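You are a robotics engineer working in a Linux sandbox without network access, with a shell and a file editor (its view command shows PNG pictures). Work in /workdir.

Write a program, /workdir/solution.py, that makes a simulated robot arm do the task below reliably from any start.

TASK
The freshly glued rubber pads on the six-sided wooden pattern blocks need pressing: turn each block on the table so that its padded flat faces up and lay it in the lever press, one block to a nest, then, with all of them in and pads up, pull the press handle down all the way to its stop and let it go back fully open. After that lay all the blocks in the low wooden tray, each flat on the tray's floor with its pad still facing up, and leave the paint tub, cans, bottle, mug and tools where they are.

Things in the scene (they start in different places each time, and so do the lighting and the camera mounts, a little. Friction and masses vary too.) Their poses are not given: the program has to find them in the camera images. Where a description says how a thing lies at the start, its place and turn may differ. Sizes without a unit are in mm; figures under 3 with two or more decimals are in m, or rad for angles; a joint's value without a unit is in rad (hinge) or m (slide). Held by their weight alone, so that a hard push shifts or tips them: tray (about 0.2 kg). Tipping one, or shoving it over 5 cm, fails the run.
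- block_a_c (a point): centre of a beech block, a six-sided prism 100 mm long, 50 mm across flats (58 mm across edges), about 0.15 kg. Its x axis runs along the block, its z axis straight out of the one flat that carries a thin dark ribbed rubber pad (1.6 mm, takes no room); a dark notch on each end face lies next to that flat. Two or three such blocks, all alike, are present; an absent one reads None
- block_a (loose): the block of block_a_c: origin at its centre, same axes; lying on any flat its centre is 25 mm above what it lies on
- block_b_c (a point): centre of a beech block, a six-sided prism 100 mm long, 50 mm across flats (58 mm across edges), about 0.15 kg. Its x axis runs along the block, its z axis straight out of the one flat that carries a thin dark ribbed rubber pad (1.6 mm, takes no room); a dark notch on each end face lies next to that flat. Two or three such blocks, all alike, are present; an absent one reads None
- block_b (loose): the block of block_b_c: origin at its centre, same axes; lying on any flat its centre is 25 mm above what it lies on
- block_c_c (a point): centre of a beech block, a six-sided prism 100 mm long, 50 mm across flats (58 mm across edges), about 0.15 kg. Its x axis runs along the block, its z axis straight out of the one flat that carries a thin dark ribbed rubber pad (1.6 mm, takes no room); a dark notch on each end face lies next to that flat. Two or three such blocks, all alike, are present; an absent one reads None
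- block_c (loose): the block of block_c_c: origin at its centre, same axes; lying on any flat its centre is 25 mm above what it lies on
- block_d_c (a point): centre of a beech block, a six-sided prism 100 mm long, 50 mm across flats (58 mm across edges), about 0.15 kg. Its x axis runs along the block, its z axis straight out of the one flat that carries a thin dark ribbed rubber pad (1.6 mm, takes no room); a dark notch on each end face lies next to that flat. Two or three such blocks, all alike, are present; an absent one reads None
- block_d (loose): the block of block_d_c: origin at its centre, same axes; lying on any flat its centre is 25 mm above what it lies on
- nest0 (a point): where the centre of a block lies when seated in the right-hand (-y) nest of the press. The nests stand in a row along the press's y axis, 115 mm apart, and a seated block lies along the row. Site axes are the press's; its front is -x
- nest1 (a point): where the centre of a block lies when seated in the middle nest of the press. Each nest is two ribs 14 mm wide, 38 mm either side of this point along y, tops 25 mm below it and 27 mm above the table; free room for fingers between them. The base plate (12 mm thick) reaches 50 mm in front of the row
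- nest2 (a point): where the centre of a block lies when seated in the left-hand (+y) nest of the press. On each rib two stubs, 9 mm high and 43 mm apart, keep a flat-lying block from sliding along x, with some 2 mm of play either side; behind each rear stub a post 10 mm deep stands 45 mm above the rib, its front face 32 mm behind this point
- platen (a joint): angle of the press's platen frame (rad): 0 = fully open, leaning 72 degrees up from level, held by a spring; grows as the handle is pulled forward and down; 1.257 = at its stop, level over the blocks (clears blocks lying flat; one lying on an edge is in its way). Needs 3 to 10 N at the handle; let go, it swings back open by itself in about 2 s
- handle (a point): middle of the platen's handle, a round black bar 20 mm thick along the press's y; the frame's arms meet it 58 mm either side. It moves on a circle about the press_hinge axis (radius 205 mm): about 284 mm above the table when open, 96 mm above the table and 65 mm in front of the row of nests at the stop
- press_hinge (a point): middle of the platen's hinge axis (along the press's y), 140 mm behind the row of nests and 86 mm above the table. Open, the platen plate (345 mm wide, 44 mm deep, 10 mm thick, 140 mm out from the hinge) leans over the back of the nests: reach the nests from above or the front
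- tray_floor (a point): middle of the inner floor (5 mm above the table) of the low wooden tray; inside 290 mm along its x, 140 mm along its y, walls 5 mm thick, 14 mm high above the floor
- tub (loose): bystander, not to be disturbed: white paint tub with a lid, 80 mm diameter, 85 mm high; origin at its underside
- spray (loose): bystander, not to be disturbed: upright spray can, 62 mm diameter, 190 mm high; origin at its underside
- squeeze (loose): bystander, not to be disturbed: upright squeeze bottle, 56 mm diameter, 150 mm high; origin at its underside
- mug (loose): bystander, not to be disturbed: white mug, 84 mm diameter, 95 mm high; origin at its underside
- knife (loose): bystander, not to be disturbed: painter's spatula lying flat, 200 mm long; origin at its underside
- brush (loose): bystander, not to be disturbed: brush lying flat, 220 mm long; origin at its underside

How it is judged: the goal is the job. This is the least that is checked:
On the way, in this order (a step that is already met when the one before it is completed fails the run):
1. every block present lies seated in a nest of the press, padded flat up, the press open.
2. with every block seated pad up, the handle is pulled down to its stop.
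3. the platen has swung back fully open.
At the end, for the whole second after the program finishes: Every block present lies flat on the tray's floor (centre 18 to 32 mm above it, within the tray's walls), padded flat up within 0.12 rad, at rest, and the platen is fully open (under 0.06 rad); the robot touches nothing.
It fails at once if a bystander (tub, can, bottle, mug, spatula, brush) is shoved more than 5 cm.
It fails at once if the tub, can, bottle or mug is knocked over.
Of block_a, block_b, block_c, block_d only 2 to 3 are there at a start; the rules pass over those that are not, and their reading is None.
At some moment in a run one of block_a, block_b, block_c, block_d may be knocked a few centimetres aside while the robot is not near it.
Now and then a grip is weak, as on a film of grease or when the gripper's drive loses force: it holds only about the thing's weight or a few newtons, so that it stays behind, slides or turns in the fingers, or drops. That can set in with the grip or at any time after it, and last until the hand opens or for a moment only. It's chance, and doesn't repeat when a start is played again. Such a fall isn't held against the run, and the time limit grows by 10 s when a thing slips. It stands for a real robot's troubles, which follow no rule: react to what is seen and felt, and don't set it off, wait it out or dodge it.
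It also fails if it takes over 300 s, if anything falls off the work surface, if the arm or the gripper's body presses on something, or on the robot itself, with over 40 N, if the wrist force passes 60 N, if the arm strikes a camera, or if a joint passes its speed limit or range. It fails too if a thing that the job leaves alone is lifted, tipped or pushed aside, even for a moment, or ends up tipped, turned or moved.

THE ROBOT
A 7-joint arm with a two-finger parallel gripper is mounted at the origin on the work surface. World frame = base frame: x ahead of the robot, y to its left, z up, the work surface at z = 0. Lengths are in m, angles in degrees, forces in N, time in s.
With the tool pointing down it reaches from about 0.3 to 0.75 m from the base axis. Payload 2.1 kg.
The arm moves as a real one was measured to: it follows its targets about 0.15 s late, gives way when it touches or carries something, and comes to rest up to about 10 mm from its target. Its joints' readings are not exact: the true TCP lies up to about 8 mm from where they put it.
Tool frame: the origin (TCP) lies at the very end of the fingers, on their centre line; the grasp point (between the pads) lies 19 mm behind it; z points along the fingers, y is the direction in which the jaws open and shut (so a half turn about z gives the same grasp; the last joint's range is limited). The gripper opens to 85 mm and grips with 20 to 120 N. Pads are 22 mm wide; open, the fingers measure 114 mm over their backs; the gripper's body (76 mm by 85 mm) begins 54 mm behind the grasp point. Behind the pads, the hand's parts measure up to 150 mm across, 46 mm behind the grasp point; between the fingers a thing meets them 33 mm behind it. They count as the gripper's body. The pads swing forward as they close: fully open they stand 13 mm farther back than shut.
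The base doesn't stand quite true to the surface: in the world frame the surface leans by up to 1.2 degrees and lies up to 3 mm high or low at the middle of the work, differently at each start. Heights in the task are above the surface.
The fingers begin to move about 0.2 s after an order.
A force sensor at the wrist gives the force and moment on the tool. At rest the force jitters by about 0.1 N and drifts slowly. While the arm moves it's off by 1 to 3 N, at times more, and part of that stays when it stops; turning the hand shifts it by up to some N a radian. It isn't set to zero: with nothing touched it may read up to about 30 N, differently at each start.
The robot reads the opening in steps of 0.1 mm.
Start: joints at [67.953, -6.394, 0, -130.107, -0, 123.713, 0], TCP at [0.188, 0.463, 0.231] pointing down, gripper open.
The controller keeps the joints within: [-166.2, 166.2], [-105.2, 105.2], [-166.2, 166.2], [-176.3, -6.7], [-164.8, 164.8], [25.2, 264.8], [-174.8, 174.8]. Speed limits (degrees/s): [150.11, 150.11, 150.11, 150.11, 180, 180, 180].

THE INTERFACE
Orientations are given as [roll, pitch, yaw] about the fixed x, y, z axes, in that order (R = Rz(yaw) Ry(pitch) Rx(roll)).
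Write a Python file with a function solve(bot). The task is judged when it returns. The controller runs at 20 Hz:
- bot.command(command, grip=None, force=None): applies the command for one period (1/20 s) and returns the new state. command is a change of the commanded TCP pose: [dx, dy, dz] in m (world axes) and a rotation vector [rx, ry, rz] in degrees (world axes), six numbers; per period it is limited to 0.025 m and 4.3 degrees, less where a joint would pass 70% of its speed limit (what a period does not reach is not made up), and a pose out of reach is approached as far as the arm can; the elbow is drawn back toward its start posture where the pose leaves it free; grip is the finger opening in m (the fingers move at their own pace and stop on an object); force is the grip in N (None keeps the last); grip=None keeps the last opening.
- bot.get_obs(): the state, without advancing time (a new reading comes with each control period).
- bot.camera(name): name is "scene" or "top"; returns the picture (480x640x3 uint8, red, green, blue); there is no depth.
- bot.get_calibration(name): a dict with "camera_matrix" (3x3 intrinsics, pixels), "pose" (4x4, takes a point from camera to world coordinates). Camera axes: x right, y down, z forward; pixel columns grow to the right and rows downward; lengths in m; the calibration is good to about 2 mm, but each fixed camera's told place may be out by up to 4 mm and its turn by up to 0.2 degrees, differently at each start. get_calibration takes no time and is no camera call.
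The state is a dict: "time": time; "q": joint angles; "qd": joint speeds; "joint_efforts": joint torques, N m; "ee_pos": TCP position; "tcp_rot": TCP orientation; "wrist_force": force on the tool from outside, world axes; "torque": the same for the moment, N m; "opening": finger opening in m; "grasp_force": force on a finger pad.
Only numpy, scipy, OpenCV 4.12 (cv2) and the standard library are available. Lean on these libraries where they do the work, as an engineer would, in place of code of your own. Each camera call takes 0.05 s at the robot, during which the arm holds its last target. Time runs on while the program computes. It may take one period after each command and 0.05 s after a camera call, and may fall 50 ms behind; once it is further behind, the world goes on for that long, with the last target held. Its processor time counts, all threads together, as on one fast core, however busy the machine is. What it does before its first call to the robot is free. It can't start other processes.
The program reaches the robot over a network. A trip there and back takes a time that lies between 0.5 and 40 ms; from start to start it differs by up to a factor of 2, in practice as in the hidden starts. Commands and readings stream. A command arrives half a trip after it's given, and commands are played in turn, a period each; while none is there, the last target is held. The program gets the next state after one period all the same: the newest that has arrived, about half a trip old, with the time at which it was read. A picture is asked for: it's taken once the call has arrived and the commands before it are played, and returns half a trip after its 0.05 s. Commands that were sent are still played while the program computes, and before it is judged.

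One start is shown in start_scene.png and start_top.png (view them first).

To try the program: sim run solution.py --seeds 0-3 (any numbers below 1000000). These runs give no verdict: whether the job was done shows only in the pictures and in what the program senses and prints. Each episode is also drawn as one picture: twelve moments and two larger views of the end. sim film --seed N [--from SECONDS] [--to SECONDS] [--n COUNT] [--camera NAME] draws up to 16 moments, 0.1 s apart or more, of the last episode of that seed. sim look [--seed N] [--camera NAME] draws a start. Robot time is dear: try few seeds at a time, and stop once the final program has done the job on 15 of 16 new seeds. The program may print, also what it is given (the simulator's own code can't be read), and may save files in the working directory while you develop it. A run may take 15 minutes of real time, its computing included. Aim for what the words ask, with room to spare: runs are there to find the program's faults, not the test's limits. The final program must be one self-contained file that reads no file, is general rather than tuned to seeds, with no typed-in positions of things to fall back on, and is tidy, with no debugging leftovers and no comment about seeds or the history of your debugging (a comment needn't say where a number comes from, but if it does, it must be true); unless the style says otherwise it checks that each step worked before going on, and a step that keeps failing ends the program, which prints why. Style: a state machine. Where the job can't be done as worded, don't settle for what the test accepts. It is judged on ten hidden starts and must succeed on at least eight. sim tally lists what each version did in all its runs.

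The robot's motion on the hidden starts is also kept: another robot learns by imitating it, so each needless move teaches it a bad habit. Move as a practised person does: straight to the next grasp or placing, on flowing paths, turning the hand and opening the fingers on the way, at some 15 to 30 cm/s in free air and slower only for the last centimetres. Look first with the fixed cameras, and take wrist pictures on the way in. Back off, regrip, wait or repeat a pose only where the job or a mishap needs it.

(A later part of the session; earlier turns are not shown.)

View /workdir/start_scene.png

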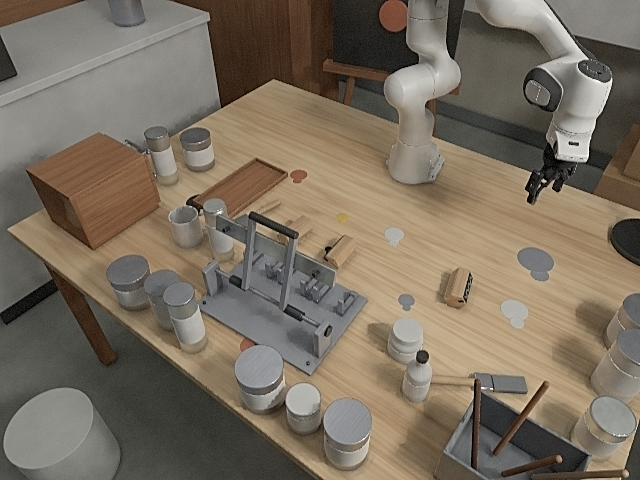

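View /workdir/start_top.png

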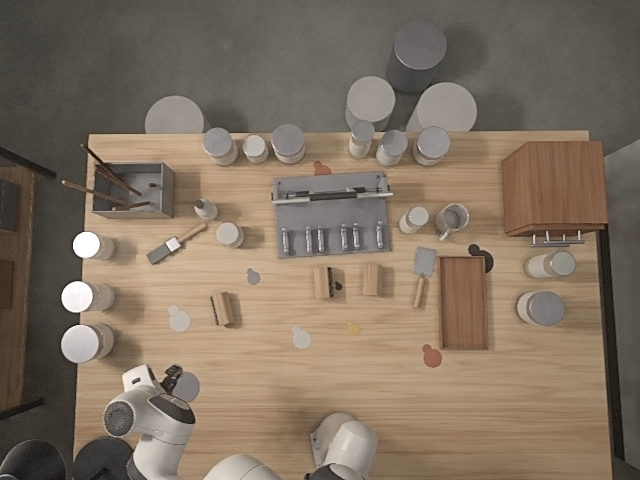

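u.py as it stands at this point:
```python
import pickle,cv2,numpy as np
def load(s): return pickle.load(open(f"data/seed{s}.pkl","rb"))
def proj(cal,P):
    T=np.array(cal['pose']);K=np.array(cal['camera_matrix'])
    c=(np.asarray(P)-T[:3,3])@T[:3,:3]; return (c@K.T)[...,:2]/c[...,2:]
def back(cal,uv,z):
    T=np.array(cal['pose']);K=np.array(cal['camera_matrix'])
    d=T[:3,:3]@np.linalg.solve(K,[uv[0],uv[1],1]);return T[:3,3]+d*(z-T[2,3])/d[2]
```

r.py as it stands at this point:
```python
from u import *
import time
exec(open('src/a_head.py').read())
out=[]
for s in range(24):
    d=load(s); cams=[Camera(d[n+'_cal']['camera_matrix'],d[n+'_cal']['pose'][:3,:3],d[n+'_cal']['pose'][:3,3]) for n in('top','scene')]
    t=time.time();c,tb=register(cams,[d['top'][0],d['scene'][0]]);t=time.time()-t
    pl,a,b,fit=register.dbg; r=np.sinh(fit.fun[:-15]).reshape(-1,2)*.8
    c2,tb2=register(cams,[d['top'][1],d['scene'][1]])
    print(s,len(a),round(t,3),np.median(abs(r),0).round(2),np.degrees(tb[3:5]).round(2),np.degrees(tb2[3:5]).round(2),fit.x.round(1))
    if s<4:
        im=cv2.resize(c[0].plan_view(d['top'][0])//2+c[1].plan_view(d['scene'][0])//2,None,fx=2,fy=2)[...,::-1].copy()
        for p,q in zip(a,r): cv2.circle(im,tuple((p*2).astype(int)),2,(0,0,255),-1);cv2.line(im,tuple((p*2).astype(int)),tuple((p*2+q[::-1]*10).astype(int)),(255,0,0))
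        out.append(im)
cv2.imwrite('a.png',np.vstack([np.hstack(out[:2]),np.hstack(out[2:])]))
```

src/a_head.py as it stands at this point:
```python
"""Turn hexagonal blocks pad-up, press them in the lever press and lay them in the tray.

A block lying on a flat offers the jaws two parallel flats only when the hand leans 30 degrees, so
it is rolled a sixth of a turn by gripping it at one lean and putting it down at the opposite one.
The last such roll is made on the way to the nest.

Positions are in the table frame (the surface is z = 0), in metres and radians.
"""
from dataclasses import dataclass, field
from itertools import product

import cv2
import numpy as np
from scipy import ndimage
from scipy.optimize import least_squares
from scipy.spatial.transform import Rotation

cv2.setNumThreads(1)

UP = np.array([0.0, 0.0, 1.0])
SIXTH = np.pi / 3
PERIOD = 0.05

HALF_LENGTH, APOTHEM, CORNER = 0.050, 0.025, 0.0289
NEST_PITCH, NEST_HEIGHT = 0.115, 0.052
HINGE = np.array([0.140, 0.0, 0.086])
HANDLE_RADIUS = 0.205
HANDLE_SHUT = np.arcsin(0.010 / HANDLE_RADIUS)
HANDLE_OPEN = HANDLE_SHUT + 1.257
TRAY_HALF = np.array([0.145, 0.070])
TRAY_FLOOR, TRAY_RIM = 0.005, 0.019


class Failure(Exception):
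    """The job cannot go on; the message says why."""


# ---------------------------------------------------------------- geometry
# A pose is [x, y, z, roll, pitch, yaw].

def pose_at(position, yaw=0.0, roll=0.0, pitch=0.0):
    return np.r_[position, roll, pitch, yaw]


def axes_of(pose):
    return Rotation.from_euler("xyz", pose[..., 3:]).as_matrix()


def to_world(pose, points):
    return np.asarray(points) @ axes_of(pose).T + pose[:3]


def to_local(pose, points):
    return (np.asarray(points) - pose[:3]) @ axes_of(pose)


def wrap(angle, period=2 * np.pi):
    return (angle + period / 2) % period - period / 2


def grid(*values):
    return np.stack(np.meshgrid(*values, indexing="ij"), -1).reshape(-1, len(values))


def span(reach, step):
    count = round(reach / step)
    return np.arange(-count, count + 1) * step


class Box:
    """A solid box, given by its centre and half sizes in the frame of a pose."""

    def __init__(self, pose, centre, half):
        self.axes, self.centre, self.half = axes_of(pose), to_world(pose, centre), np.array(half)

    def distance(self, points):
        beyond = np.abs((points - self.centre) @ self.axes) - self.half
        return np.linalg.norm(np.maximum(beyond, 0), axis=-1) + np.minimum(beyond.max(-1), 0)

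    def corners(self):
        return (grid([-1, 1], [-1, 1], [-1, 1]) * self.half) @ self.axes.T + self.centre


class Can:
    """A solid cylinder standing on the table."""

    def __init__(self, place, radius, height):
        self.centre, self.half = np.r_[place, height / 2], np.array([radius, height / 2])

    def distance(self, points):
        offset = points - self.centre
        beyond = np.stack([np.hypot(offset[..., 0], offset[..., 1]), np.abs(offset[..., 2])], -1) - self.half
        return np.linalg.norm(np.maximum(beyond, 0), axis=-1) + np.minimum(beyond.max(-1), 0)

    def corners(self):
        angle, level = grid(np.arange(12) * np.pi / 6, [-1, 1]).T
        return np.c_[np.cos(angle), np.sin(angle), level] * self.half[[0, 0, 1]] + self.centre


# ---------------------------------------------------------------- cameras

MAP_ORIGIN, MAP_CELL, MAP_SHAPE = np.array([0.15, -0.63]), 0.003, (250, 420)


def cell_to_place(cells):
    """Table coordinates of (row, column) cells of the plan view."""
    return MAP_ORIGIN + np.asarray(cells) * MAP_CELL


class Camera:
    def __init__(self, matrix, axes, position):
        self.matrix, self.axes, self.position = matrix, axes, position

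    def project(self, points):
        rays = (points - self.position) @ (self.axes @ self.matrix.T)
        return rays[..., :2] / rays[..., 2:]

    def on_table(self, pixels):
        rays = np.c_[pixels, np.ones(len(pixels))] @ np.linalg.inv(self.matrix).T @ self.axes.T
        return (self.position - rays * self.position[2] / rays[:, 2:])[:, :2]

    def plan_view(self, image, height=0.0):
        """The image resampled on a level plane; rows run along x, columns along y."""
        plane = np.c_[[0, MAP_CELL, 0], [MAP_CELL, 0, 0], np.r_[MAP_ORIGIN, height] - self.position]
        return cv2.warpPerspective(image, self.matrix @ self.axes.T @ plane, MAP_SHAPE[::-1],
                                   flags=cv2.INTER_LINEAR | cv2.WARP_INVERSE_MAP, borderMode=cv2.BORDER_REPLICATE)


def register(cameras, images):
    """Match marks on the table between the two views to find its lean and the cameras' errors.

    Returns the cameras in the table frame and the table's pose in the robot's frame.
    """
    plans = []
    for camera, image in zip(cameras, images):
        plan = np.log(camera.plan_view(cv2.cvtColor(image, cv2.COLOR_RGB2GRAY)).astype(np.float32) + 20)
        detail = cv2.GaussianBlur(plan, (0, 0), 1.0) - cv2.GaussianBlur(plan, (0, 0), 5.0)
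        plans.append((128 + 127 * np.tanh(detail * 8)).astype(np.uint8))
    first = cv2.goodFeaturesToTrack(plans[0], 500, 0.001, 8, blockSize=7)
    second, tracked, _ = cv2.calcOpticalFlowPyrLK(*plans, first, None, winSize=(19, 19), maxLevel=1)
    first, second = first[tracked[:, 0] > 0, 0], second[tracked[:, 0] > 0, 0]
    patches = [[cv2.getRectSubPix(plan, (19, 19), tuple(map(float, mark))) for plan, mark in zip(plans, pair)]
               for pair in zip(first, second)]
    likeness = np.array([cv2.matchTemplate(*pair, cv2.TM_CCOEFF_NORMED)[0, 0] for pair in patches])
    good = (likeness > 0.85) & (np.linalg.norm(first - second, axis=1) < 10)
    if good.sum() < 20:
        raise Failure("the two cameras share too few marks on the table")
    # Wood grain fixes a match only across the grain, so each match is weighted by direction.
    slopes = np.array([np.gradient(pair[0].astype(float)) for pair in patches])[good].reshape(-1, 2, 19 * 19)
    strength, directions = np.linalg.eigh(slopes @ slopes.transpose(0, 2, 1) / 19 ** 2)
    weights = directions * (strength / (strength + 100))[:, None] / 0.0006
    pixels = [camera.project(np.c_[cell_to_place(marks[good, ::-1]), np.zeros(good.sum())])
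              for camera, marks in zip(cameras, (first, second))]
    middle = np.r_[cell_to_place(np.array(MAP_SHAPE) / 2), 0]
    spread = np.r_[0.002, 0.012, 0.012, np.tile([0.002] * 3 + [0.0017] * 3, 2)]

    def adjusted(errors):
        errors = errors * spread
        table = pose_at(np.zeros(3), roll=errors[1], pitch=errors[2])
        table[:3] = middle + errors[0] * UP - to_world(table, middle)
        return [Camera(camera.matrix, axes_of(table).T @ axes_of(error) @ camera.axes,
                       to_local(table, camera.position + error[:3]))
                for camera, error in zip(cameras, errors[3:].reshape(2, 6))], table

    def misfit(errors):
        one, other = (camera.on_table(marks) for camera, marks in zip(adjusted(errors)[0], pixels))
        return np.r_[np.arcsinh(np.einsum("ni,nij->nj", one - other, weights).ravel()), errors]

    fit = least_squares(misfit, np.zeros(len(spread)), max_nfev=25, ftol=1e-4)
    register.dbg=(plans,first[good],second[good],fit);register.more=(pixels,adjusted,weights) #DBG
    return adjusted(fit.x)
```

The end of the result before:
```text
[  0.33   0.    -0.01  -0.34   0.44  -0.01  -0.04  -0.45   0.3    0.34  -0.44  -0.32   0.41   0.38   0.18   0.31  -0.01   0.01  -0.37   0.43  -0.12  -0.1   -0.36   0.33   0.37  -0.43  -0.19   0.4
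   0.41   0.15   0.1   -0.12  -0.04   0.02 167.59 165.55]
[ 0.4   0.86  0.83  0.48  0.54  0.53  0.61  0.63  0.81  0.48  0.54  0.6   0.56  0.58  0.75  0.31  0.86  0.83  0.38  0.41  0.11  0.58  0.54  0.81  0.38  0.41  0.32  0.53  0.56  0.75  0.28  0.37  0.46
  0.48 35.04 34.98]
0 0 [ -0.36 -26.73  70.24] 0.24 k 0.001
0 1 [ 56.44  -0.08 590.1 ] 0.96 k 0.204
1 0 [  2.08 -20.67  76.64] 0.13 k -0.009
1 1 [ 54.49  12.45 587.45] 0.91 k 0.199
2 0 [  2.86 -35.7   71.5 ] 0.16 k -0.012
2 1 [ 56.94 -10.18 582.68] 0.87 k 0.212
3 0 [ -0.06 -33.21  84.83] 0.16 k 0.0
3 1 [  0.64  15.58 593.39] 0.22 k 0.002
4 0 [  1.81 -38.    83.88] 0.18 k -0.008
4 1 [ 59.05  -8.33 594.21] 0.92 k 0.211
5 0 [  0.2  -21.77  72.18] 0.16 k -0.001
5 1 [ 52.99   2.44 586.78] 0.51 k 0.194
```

```bash
cd /workdir; cat > r3.py <<'E'
from u import *
exec(open('src/a_head.py').read())
def samp(cam,im,P):
    uv=cam.project(P).astype(np.float32);return cv2.remap(im,uv[...,0],uv[...,1],cv2.INTER_CUBIC).astype(float)
acc=0;acc2=0;tools=[]
for s in range(40):
    d=load(s); cams=[Camera(d[n+'_cal']['camera_matrix'],d[n+'_cal']['pose'][:3,:3],d[n+'_cal']['pose'][:3,3]) for n in('top','scene')]
    c,tb=register(cams,[d['top'][0],d['scene'][0]])
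    p=c[0].plan_view(d['top'][0],.012).astype(float); m=((p[...,0]-p[...,2])/(p[...,0]+5)<.13).astype(np.uint8)
    m=cv2.morphologyEx(m,cv2.MORPH_CLOSE,np.ones((3,3)));m=ndimage.binary_fill_holes(m).astype(np.uint8)
    m=cv2.morphologyEx(m,cv2.MORPH_OPEN,cv2.getStructuringElement(2,(51,51)))
    (v,u),(w,h),a=cv2.minAreaRect(cv2.findNonZero(m))
    if w<h:w,h,a=h,w,a-90
    ctr=cell_to_place([u,v]);print(s,ctr.round(3),round(w*3),round(h*3),round(-a,1))
    if w*3>362: continue
    pose=pose_at(np.r_[ctr,0],-np.radians(a))
    G=grid(span(.15,.0005)[::-1],span(.2,.0005)[::-1],[.012]).reshape(601,801,3)
    acc=acc+samp(c[0],d['top'][0],to_world(pose,G))
    G=grid([.05],span(.2,.0005),span(.15,.0005)[::-1]+.16).reshape(801,601,3).transpose(1,0,2).copy()
    G[...,0]=.065-(G[...,2]-.086)/np.tan(np.radians(74.8))
    acc2=acc2+samp(c[1],d['scene'][0],to_world(pose,G))
    if s==4:
        G=grid(span(.22,.00075)[::-1]+.55,span(.6,.00075)[::-1],[.005]).reshape(-1,1601,3); tl=samp(c[0],d['top'][0],G)
o=np.hstack([acc,acc2]);o=o/o.max()*255
o=np.vstack([o[:,:1601],tl])[...,::-1].astype(np.uint8).copy()
cv2.imwrite('a.png',o)
E
OMP_NUM_THREADS=1 python3 r3.py
```

View /workdir/a.png

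```text
0 [0.676 0.003] 369 264 -1.0
1 [0.663 0.063] 366 267 5.0
2 [0.689 0.032] 365 263 -3.7
3 [0.689 0.029] 364 263 2.4
4 [ 0.688 -0.024] 366 265 -3.5
5 [0.695 0.035] 367 266 -2.1
6 [0.684 0.052] 369 264 -0.0
7 [0.688 0.081] 367 264 -2.6
8 [0.681 0.08 ] 373 263 1.4
9 [ 0.692 -0.018] 360 261 -0.0
10 [0.7   0.073] 370 262 -2.2
11 [0.682 0.025] 368 265 -3.9
12 [0.675 0.007] 369 267 0.9
13 [0.713 0.044] 368 266 -2.5
14 [0.688 0.024] 374 266 3.4
15 [0.676 0.034] 364 265 -4.8
16 [0.648 0.052] 373 267 -1.3
17 [0.711 0.013] 373 267 -1.0
18 [0.673 0.062] 371 264 -3.6
19 [0.705 0.064] 363 261 1.1
20 [0.684 0.049] 373 265 -1.2
21 [0.703 0.05 ] 365 262 -3.9
22 [0.688 0.005] 369 267 -0.0
23 [0.638 0.006] 366 263 2.8
24 [0.687 0.022] 364 261 -2.2
25 [0.668 0.069] 374 268 -3.2
26 [0.686 0.074] 369 261 -0.0
27 [0.683 0.068] 367 265 -1.8
28 [0.664 0.018] 371 264 -4.4
29 [0.708 0.015] 362 261 -2.1
30 [ 0.693 -0.002] 363 264 -0.0
31 [0.713 0.074] 365 263 -3.4
32 [0.705 0.069] 366 264 -0.0
33 [ 0.693 -0.008] 367 264 1.8
34 [0.697 0.034] 365 262 -1.6
35 [0.667 0.016] 372 266 4.2
36 [ 0.678 -0.011] 371 267 -2.9
37 [0.675 0.01 ] 367 265 1.9
38 [0.682 0.045] 370 267 1.3
39 [0.697 0.087] 368 265 0.9
Traceback (most recent call last):
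  File "/workdir/r3.py", line 25, in <module>
    o=np.vstack([o[:,:1601],tl])[...,::-1].astype(np.uint8).copy()
                            ^^
NameError: name 'tl' is not defined. Did you mean: 'tb'?
```

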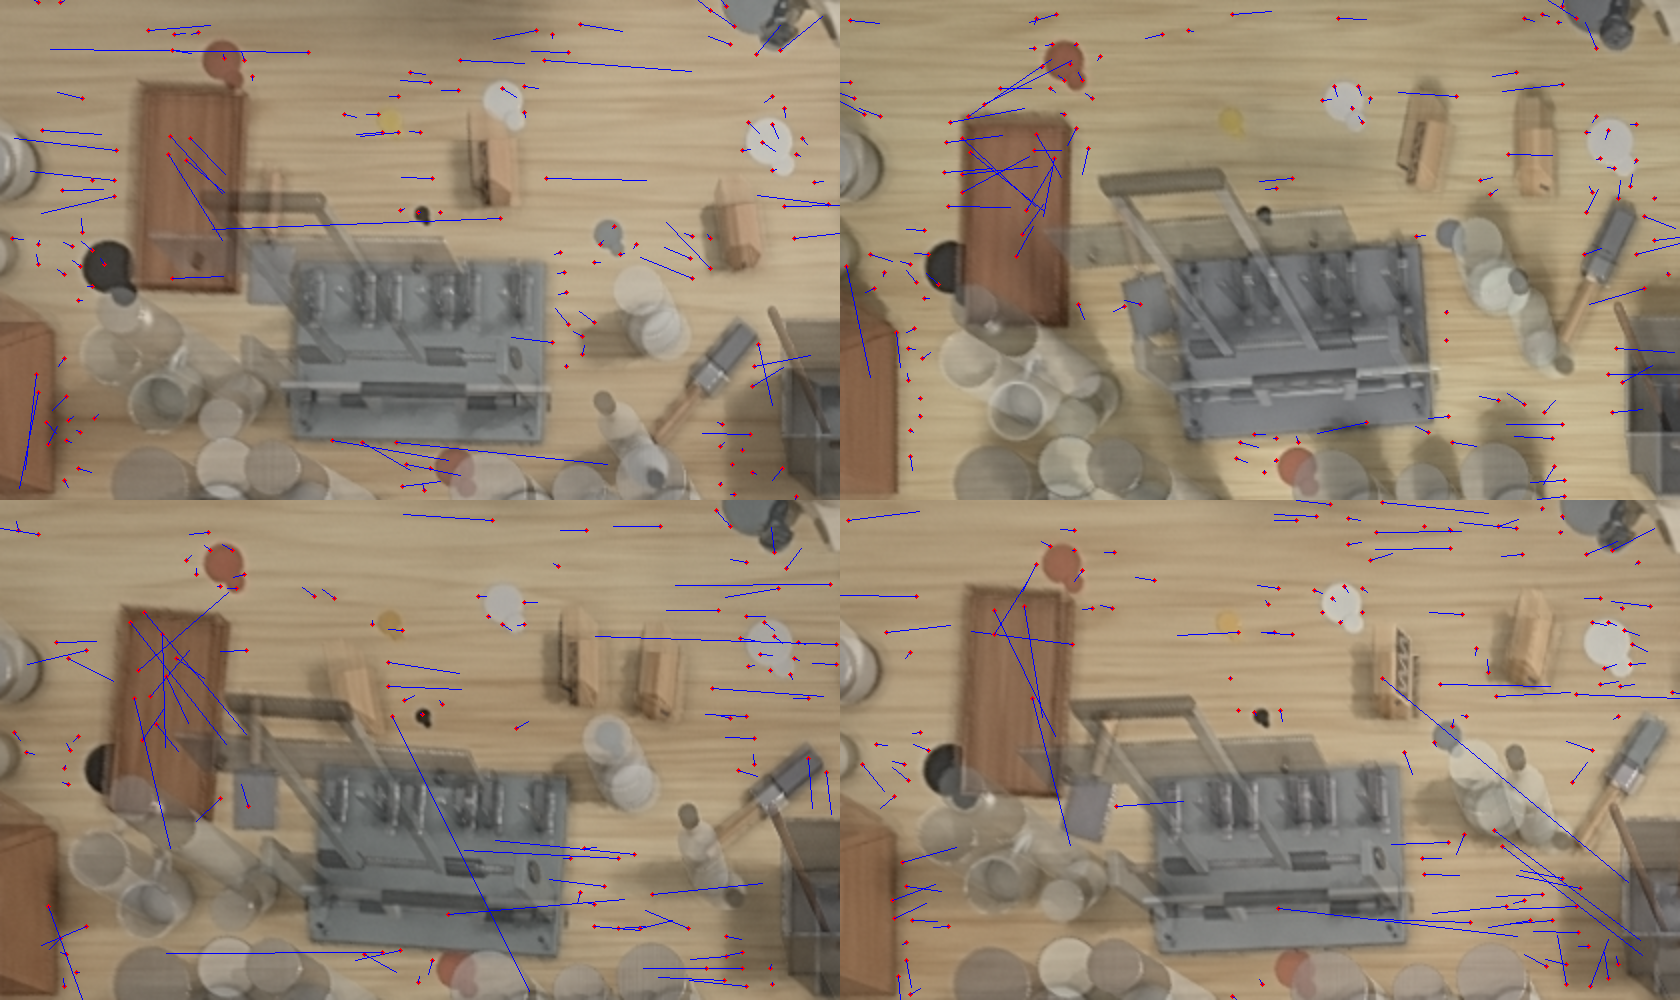

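```bash
cd /workdir; cat > src/b_vision.py <<'E'

class View:
    """One picture, with the maps that models are matched against and a mask of what is hidden."""

    def __init__(self, camera, image):
        self.camera, self.image = camera, image
        colour = image.astype(np.float32)
        self.light = cv2.log(cv2.cvtColor(colour, cv2.COLOR_RGB2GRAY) + 20)
        red, green, blue = cv2.split(cv2.GaussianBlur(colour, (5, 5), 1.0))
        scale = 1 / (red + 15)
        self.warmth, self.redness = (red - blue) * scale, (red - green) * scale
        features = cv2.merge([self.light, 2 * self.warmth, 4 * self.redness])
        self.slopes = [cv2.Sobel(features, -1, dx, 1 - dx, scale=1 / 8) for dx in (1, 0)]
        self.clear = np.ones(image.shape[:2], np.float32)

    def hide(self, corners):
        outline = cv2.convexHull(np.round(self.camera.project(corners)).astype(np.int32))
        cv2.fillConvexPoly(self.clear, outline, 0)

    def at(self, layer, points):
        return sample(layer, self.camera.project(points))


def sample(layer, pixels):
    where = pixels.reshape(len(pixels), -1, 2).astype(np.float32)
    return cv2.remap(layer, where, None, cv2.INTER_LINEAR).reshape(pixels.shape[:-1] + layer.shape[2:])


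class Outline:
    """Straight edges of a thing, each given as (start, end, normal of one side, of the other, pieces)."""

    def __init__(self, edges):
        cuts = [np.linspace(start, end, pieces + 1) for start, end, _, _, pieces in edges]
        self.ends = np.concatenate([np.stack([cut[:-1], cut[1:]], 1) for cut in cuts])
        self.normals = np.array([edge[2:4] for edge in edges for _ in range(edge[4])], float)

    def contrast(self, view, positions, axes):
        """For each pose and piece of edge: the contrast across it (0 to 1) and how well it is in sight."""
        count, back = len(positions), axes.transpose(0, 2, 1)
        ends = view.camera.project(self.ends.reshape(-1, 3) @ back + positions[:, None])
        ends = ends.reshape(count, -1, 2, 2).astype(np.float32)
        along = ends[:, :, 1] - ends[:, :, 0]
        pixels = ends[:, None, :, 0] + along[:, None] * np.linspace(0.1, 0.9, 5, dtype=np.float32)[:, None, None]
        du, dv = (sample(slope, pixels).mean(1) for slope in view.slopes)
        length = np.hypot(along[..., 0], along[..., 1]) + 1e-6
        across = np.linalg.norm(du * along[..., 1:] - dv * along[..., :1], axis=-1) / length
        eye = ((view.camera.position - positions)[:, None] @ axes)[:, 0]
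        eye /= np.linalg.norm(eye, axis=1, keepdims=True)
        facing = (eye @ self.normals.reshape(-1, 3).T).reshape(count, -1, 2).max(-1)
        return across / (across + 0.06), np.clip(facing * 4 - 0.2, 0, 1) * sample(view.clear, pixels).min(1)

    def score(self, views, poses):
        axes = axes_of(poses)
        contrast, weight = np.concatenate([self.contrast(view, poses[:, :3], axes) for view in views], -1)
        return ((contrast * weight).sum(1) + 0.5) / (weight.sum(1) + 2)


def shifts(x=(0,), y=(0,), z=(0,), roll=(0,), pitch=(0,), yaw=(0,)):
    return grid(x, y, z, roll, pitch, yaw)


def best_of(score, poses):
    scores = score(poses)
    return poses[scores.argmax()], scores.max()


def polish(score, pose, steps, rounds=4):
    """Pattern search with shrinking steps; a step of zero fixes that part of the pose."""
    pattern = shifts(*[(0, -step, step) if step else (0,) for step in steps])
    for level in range(rounds):
        pose, value = best_of(score, pose + pattern * 0.6 ** level)
    return pose, value


def rectangle(x_range, y_range, z, pieces):
    (x0, x1), (y0, y1) = x_range, y_range
    return ([([x0, y, z], [x1, y, z], UP, UP, pieces[0]) for y in y_range]
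            + [([x, y0, z], [x, y1, z], UP, UP, pieces[1]) for x in x_range])


def fit_rectangle(mask, size):
    """Pose of the patch of a plan-view mask that is most like a rectangle of the given (x, y) size."""
    depth = cv2.distanceTransform(ndimage.binary_fill_holes(mask).astype(np.uint8), cv2.DIST_L2, 5)
    inset = 0.25 * min(size)
    found = []
    for contour in cv2.findContours((depth > inset / MAP_CELL).astype(np.uint8), cv2.RETR_EXTERNAL,
                                    cv2.CHAIN_APPROX_NONE)[0]:
        centre, sides, angle = cv2.minAreaRect(np.ascontiguousarray(contour[:, 0, ::-1]))
        for turn in (0, 1):
            misfit = np.abs(np.roll(sides, turn) * MAP_CELL + 2 * inset - size).max()
            yaw = wrap(np.radians(angle + 90 * turn), np.pi)
            found.append((misfit, pose_at(np.r_[cell_to_place(centre), 0], yaw)))
    misfit, pose = min(found, key=lambda item: item[0], default=(np.inf, None))
    return pose if misfit < 0.04 else None


# ---------------------------------------------------------------- press, tray and bystanders

GREY = 0.15
BASE_X, BASE_HALF_WIDTH, BASE_TOP = (-0.050, 0.210), 0.180, 0.012
RIBS_Y = [nest * NEST_PITCH + side * 0.038 for nest in (-1, 0, 1) for side in (-1, 1)]


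def handle_point(elevation):
    """The handle's middle in the frame of the press, whose origin lies on the table under the middle nest."""
    return HINGE + HANDLE_RADIUS * np.array([-np.cos(elevation), 0, np.sin(elevation)])


def find_press(views):
    top = views[0]
    size = np.array([BASE_X[1] - BASE_X[0], 2 * BASE_HALF_WIDTH])
    pose = fit_rectangle(top.camera.plan_view(top.warmth, BASE_TOP) < 0.8 * GREY, size)
    if pose is None:
        raise Failure("the press is not in sight")
    pose[:3] = to_world(pose, [-np.mean(BASE_X), 0, 0])
    edges = rectangle(BASE_X, (-BASE_HALF_WIDTH, BASE_HALF_WIDTH), BASE_TOP, (8, 16))
    edges += [([-0.02, y + side, 0.027], [0.02, y + side, 0.027], UP, UP, 1)
              for y in RIBS_Y for side in (-0.007, 0.007)]
    score = partial(Outline(edges).score, [top])
    pose, _ = best_of(score, pose + shifts(span(0.008, 0.002), span(0.008, 0.002), yaw=span(0.04, 0.01)))
    return polish(score, pose, [0.001, 0.001, 0, 0, 0, 0.005])[0]


def press_parts(press):
    """Boxes round the open press: (the low parts, the parts that stand in the scene camera's way)."""
    low = [Box(press, [np.mean(BASE_X), 0, 0.006], [0.13, BASE_HALF_WIDTH, 0.006])]
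    for y in RIBS_Y:
        low += [Box(press, [0.004, y, 0.018], [0.038, 0.007, 0.018]), Box(press, [0.037, y, 0.036], [0.005, 0.007, 0.036])]
    frame = pose_at(to_world(press, HINGE), press[5], pitch=1.257)
    high = [Box(frame, [-0.140, 0, 0], [0.025, 0.176, 0.008]), Box(frame, [-0.205, 0, 0.010], [0.012, 0.070, 0.012]),
            Box(frame, [0, 0, 0], [0.012, BASE_HALF_WIDTH, 0.012])]
    for side in (-1, 1):
        high += [Box(frame, [-0.1, side * 0.058, 0.010], [0.105, 0.010, 0.011]),
                 Box(press, [HINGE[0], side * 0.172, 0.052], [0.025, 0.010, 0.052])]
    return low, high


def press_is_open(views, press):
    """Whether the black handle is seen where it stands when the platen is fully open."""
    elevations = HANDLE_OPEN + span(0.16, 0.01)
    bars = np.array([handle_point(e) + grid([0], span(0.04, 0.01), [0]) for e in elevations])
    top = views[0]
    light = ndimage.uniform_filter1d(np.median(top.at(top.light, to_world(press, bars)), axis=1), 7)
    return abs(elevations[light.argmin()] - HANDLE_OPEN) < 0.035 and light.max() - light.min() > 0.3


def tray_red(view):
    return view.redness - 0.3 * view.warmth > 0.095


def find_tray(views):
    top = views[0]
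    outer = TRAY_HALF + 0.005
    pose = fit_rectangle(top.camera.plan_view(tray_red(top).astype(np.float32), TRAY_RIM) > 0.5, 2 * outer)
    if pose is None:
        raise Failure("the tray is not in sight")
    score = partial(Outline(rectangle((-outer[0], outer[0]), (-outer[1], outer[1]), TRAY_RIM, (8, 4))).score, views)
    pose, _ = best_of(score, pose + shifts(span(0.006, 0.002), span(0.006, 0.002), yaw=span(0.03, 0.015)))
    return polish(score, pose, [0.001, 0.001, 0, 0, 0, 0.008], 2)[0]


def tray_walls(tray):
    x, y = TRAY_HALF + 0.0025
    return [Box(tray, [dx * x, dy * y, TRAY_RIM / 2], [abs(dy) * x + 0.0025, abs(dx) * y + 0.0025, TRAY_RIM / 2])
            for dx, dy in ((1, 0), (-1, 0), (0, 1), (0, -1))]


# ---------------------------------------------------------------- blocks

PAD_HALF = (0.046, 0.012)
FLATS = np.array([[0, -np.sin(k * SIXTH), np.cos(k * SIXTH)] for k in range(6)])
ALONG = np.array([1.0, 0.0, 0.0])


def block_outline(padded):
    corners = (FLATS + np.roll(FLATS, 1, 0)) * CORNER / np.sqrt(3)
    end = ALONG * HALF_LENGTH
    edges = [(corners[k] - end, corners[k] + end, FLATS[k], FLATS[k - 1], 2) for k in range(2 * padded, 6)]
    edges += [(corners[k] + side * end, corners[(k + 1) % 6] + side * end, FLATS[k], side * ALONG, 1)
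              for k in range(padded, 6) for side in (-1, 1)]
    if padded:
        edges += rectangle((-PAD_HALF[0], PAD_HALF[0]), (-PAD_HALF[1], PAD_HALF[1]), APOTHEM + 0.001, (2, 1))
    return Outline(edges)


PLAIN_BLOCK, PADDED_BLOCK = block_outline(False), block_outline(True)


def block_hints(top, allowed, count):
    """Level poses at which the top view shows a bundle of parallel edges closed off at both ends."""
    maps = cv2.merge([top.light, 2 * top.warmth, 4 * top.redness])
    plan = top.camera.plan_view(maps, 0.04)
    along_x, along_y = (cv2.Sobel(plan, -1, dx, 1 - dx, scale=1 / 8) for dx in (0, 1))
    clear = top.camera.plan_view(top.clear, 0.04)
    xx, xy, yy = ((a * b).sum(-1) * clear for a, b in ((along_x, along_x), (along_x, along_y), (along_y, along_y)))
    cells = grid(span(0.06, MAP_CELL), span(0.06, MAP_CELL), [0])
    yaws, responses = np.arange(-6, 6) * np.pi / 12, []
    for yaw in yaws:
        length, width = np.abs(to_local(pose_at([0, 0, 0], yaw), cells)[:, :2]).T.reshape(2, 41, 41)
        body, ends = (length < 0.044) & (width < 0.031), (abs(length - 0.05) < 0.004) & (width < 0.026)
        crosswise = ((yy - xx) * np.cos(2 * yaw) - 2 * xy * np.sin(2 * yaw)) / (xx + yy + 0.03 ** 2)
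        sides, tips = (cv2.filter2D(crosswise.astype(np.float32), -1, part / part.sum()) for part in (body, ends))
        responses.append(np.maximum(sides, 0) * np.maximum(0.1 - tips, 0))
    response = np.max(responses, 0) * allowed
    peaks = np.argwhere((response == cv2.dilate(response, np.ones((11, 11)))) & (response > 0.03))
    peaks = sorted(map(tuple, peaks), key=lambda peak: -response[peak])[:count]
    block_hints.dbg=[response[p] for p in peaks] #DBG
    return [pose_at(np.r_[cell_to_place(peak), APOTHEM], yaws[np.argmax([r[peak] for r in responses])])
            for peak in peaks]
E
sed -i 's/^from itertools/from functools import partial\nfrom itertools/' src/a_head.py
cat >> u.py <<'E'
import time
np.set_printoptions(suppress=True,linewidth=200)
def crop(view,P,outl=(),r=30,z=4,txt=''):
    uv=np.round(view.camera.project(np.asarray(P)))
    c=cv2.resize(cv2.getRectSubPix(view.image[...,::-1].copy(),(2*r+1,2*r+1),tuple(map(float,uv))),None,fx=z,fy=z,interpolation=cv2.INTER_CUBIC)
    for e in outl:
        q=(view.camera.project(e)-uv+r+.5)*z-.5
        for p in q.reshape(-1,2): cv2.circle(c,tuple(np.round(p).astype(int)),1,(0,255,0),-1)
    cv2.putText(c,txt,(2,12),0,.42,(255,0,0),1,cv2.LINE_AA);return c
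def sheet(ims,n,name):
    ims=list(ims)
    while len(ims)%n: ims.append(ims[0]*0)
    cv2.imwrite(name,np.vstack([np.hstack(ims[i:i+n]) for i in range(0,len(ims),n)]))
E
cat > v0.py <<'E'
from u import *
exec(open('src/a_head.py').read()+open('src/b_vision.py').read())
def getviews(s,k=0):
    d=load(s); cams=[Camera(d[n+'_cal']['camera_matrix'],d[n+'_cal']['pose'][:3,:3],d[n+'_cal']['pose'][:3,3]) for n in('top','scene')]
    ims=[d['top'][k],d['scene'][k]];c,tb=register(cams,ims)
    return [View(a,b) for a,b in zip(c,ims)]
E
cat > v1.py <<'E'
from v0 import *
def samp(cam,im,P):
    uv=cam.project(P).astype(np.float32);return cv2.remap(im,uv[...,0],uv[...,1],cv2.INTER_CUBIC).astype(float)
acc=acc2=0;ims=[]
for s in range(40):
    V=getviews(s);t=time.time();pr=find_press(V);tr=find_tray(V);t1=time.time()
    G=grid(span(.15,.0005)[::-1]+.08,span(.2,.0005)[::-1],[.012]).reshape(601,801,3)
    acc=acc+samp(V[0].camera,V[0].image,to_world(pr,G));G[...,2]=.036
    acc2=acc2+samp(V[0].camera,V[0].image,to_world(pr,G))
    for b in press_parts(pr)[1]: V[1].hide(b.corners())
    if s==0: mk=(V[1].image*(.5+.5*V[1].clear[...,None]))[180:380,150:417]
    P=np.c_[cell_to_place(grid(range(250),range(420))),np.zeros(250*420)]
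    al=((P[:,0]<.62)&(P[:,0]>.28)&(abs(P[:,1])<.55)&(press_parts(pr)[0][0].distance(P)>.02)).reshape(250,420)
    H=block_hints(V[0],al,8);t2=time.time();R=[]
    for h,r in zip(H,block_hints.dbg):
        sc=partial(PLAIN_BLOCK.score,V)
        p,_=best_of(sc,h+shifts(span(.012,.003),span(.018,.003),yaw=span(.16,.08)));p,v=polish(sc,p,[.0015,.0015,0,0,0,.04]);R.append((v,r,p))
    R.sort(key=lambda a:-a[0]);K=[]
    for a in R:
        if all(np.linalg.norm(a[2][:2]-b[2][:2])>.05 for b in K):K.append(a)
    print(s,pr[[0,1,5]].round(3),tr[[0,1,5]].round(3),press_is_open(V,pr),np.round([t1-t,t2-t1,time.time()-t2],2),[(round(float(a[0]),2),round(float(a[1]),2)) for a in K])
    if s in(5,6,7,13,15,17,20,22):
        for a in (K+K)[:4]:
            for v in V: ims.append(crop(v,a[2][:3],[to_world(a[2],PLAIN_BLOCK.ends)],r=28,txt=f"{s} {a[0]:.2f}"))
o=np.hstack([acc,acc2])/40*1.3
cv2.imwrite('a.png',np.vstack([o,cv2.resize(mk,(1602,1200))])[...,::-1]);sheet(ims,8,'b.png')
E
OMP_NUM_THREADS=1 python3 v1.py
```

View /workdir/a.png

View /workdir/b.png

```text
0 [ 0.596  0.003 -0.022] [ 0.438 -0.342 -0.034] True [0.03 0.26 0.09] [(0.62, 0.38), (0.55, 0.39), (0.52, 0.18), (0.48, 0.3), (0.41, 0.15), (0.35, 0.14)]
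1 [0.581 0.058 0.073] [ 0.489 -0.359 -0.027] True [0.03 0.21 0.09] [(0.54, 0.34), (0.52, 0.23), (0.49, 0.13), (0.43, 0.23), (0.39, 0.16), (0.37, 0.13), (0.35, 0.17), (0.31, 0.18)]
2 [ 0.609  0.037 -0.066] [ 0.477 -0.368 -0.09 ] True [0.03 0.2  0.1 ] [(0.58, 0.26), (0.52, 0.15), (0.49, 0.23), (0.45, 0.19), (0.43, 0.35), (0.42, 0.28), (0.4, 0.16)]
3 [0.609 0.026 0.044] [ 0.449 -0.363 -0.109] True [0.03 0.18 0.09] [(0.64, 0.34), (0.56, 0.34), (0.5, 0.17), (0.47, 0.18), (0.43, 0.24), (0.4, 0.14), (0.34, 0.13)]
4 [ 0.609 -0.017 -0.059] [ 0.4   -0.32  -0.062] True [0.03 0.19 0.1 ] [(0.67, 0.3), (0.67, 0.34), (0.58, 0.35), (0.49, 0.14), (0.39, 0.27), (0.37, 0.14), (0.33, 0.13)]
5 [ 0.614  0.039 -0.045] [ 0.466 -0.318 -0.094] True [0.03 0.2  0.09] [(0.65, 0.27), (0.53, 0.16), (0.52, 0.14), (0.5, 0.18), (0.42, 0.15), (0.39, 0.18), (0.38, 0.15), (0.36, 0.13)]
6 [ 0.605  0.053 -0.029] [ 0.437 -0.335 -0.028] True [0.03 0.2  0.1 ] [(0.59, 0.27), (0.55, 0.25), (0.48, 0.17), (0.45, 0.2), (0.45, 0.15), (0.44, 0.12), (0.36, 0.21), (0.35, 0.13)]
7 [ 0.608  0.085 -0.05 ] [ 0.465 -0.305  0.064] True [0.03 0.18 0.09] [(0.61, 0.26), (0.55, 0.2), (0.5, 0.25), (0.5, 0.14), (0.41, 0.17), (0.41, 0.13), (0.35, 0.13)]
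8 [0.601 0.079 0.003] [ 0.4   -0.333 -0.107] True [0.03 0.19 0.09] [(0.64, 0.27), (0.63, 0.31), (0.48, 0.33), (0.48, 0.13), (0.45, 0.14), (0.43, 0.17), (0.39, 0.11), (0.34, 0.12)]
9 [ 0.612 -0.017  0.008] [ 0.456 -0.338  0.005] True [0.03 0.2  0.09] [(0.69, 0.4), (0.55, 0.23), (0.52, 0.26), (0.5, 0.15), (0.4, 0.14), (0.39, 0.13), (0.35, 0.18), (0.35, 0.13)]
10 [ 0.621  0.077 -0.055] [ 0.511 -0.332  0.073] True [0.03 0.19 0.09] [(0.61, 0.34), (0.47, 0.17), (0.44, 0.46), (0.43, 0.14), (0.42, 0.15), (0.41, 0.34), (0.35, 0.15)]
11 [ 0.602  0.031 -0.079] [ 0.403 -0.384 -0.07 ] True [0.03 0.22 0.1 ] [(0.65, 0.34), (0.55, 0.26), (0.5, 0.18), (0.49, 0.14), (0.43, 0.32), (0.41, 0.12), (0.34, 0.15)]
12 [0.594 0.005 0.023] [ 0.475 -0.364 -0.03 ] True [0.03 0.21 0.1 ] [(0.66, 0.32), (0.54, 0.27), (0.51, 0.23), (0.51, 0.15), (0.49, 0.18), (0.4, 0.15), (0.37, 0.16)]
13 [ 0.633  0.047 -0.057] [ 0.388 -0.335 -0.092] True [0.03 0.19 0.1 ] [(0.62, 0.31), (0.49, 0.18), (0.45, 0.13), (0.44, 0.1), (0.39, 0.14), (0.38, 0.19), (0.34, 0.1)]
14 [0.608 0.021 0.077] [ 0.393 -0.327  0.056] True [0.03 0.22 0.1 ] [(0.58, 0.23), (0.52, 0.26), (0.5, 0.14), (0.43, 0.22), (0.42, 0.28), (0.38, 0.2), (0.36, 0.16), (0.32, 0.13)]
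15 [ 0.596  0.04  -0.076] [ 0.401 -0.319 -0.016] True [0.03 0.2  0.09] [(0.56, 0.19), (0.49, 0.23), (0.49, 0.19), (0.46, 0.14), (0.43, 0.16), (0.35, 0.12), (0.35, 0.12), (0.31, 0.11)]
16 [ 0.567  0.053 -0.03 ] [ 0.457 -0.395  0.053] True [0.03 0.2  0.1 ] [(0.68, 0.36), (0.58, 0.25), (0.52, 0.28), (0.49, 0.14), (0.48, 0.19), (0.41, 0.21), (0.39, 0.13), (0.39, 0.14)]
Traceback (most recent call last):
  File "/workdir/v1.py", line 6, in <module>
    V=getviews(s);t=time.time();pr=find_press(V);tr=find_tray(V);t1=time.time()
                                                    ~~~~~~~~~^^^
  File "<string>", line 329, in find_tray
v0.Failure: the tray is not in sight
```

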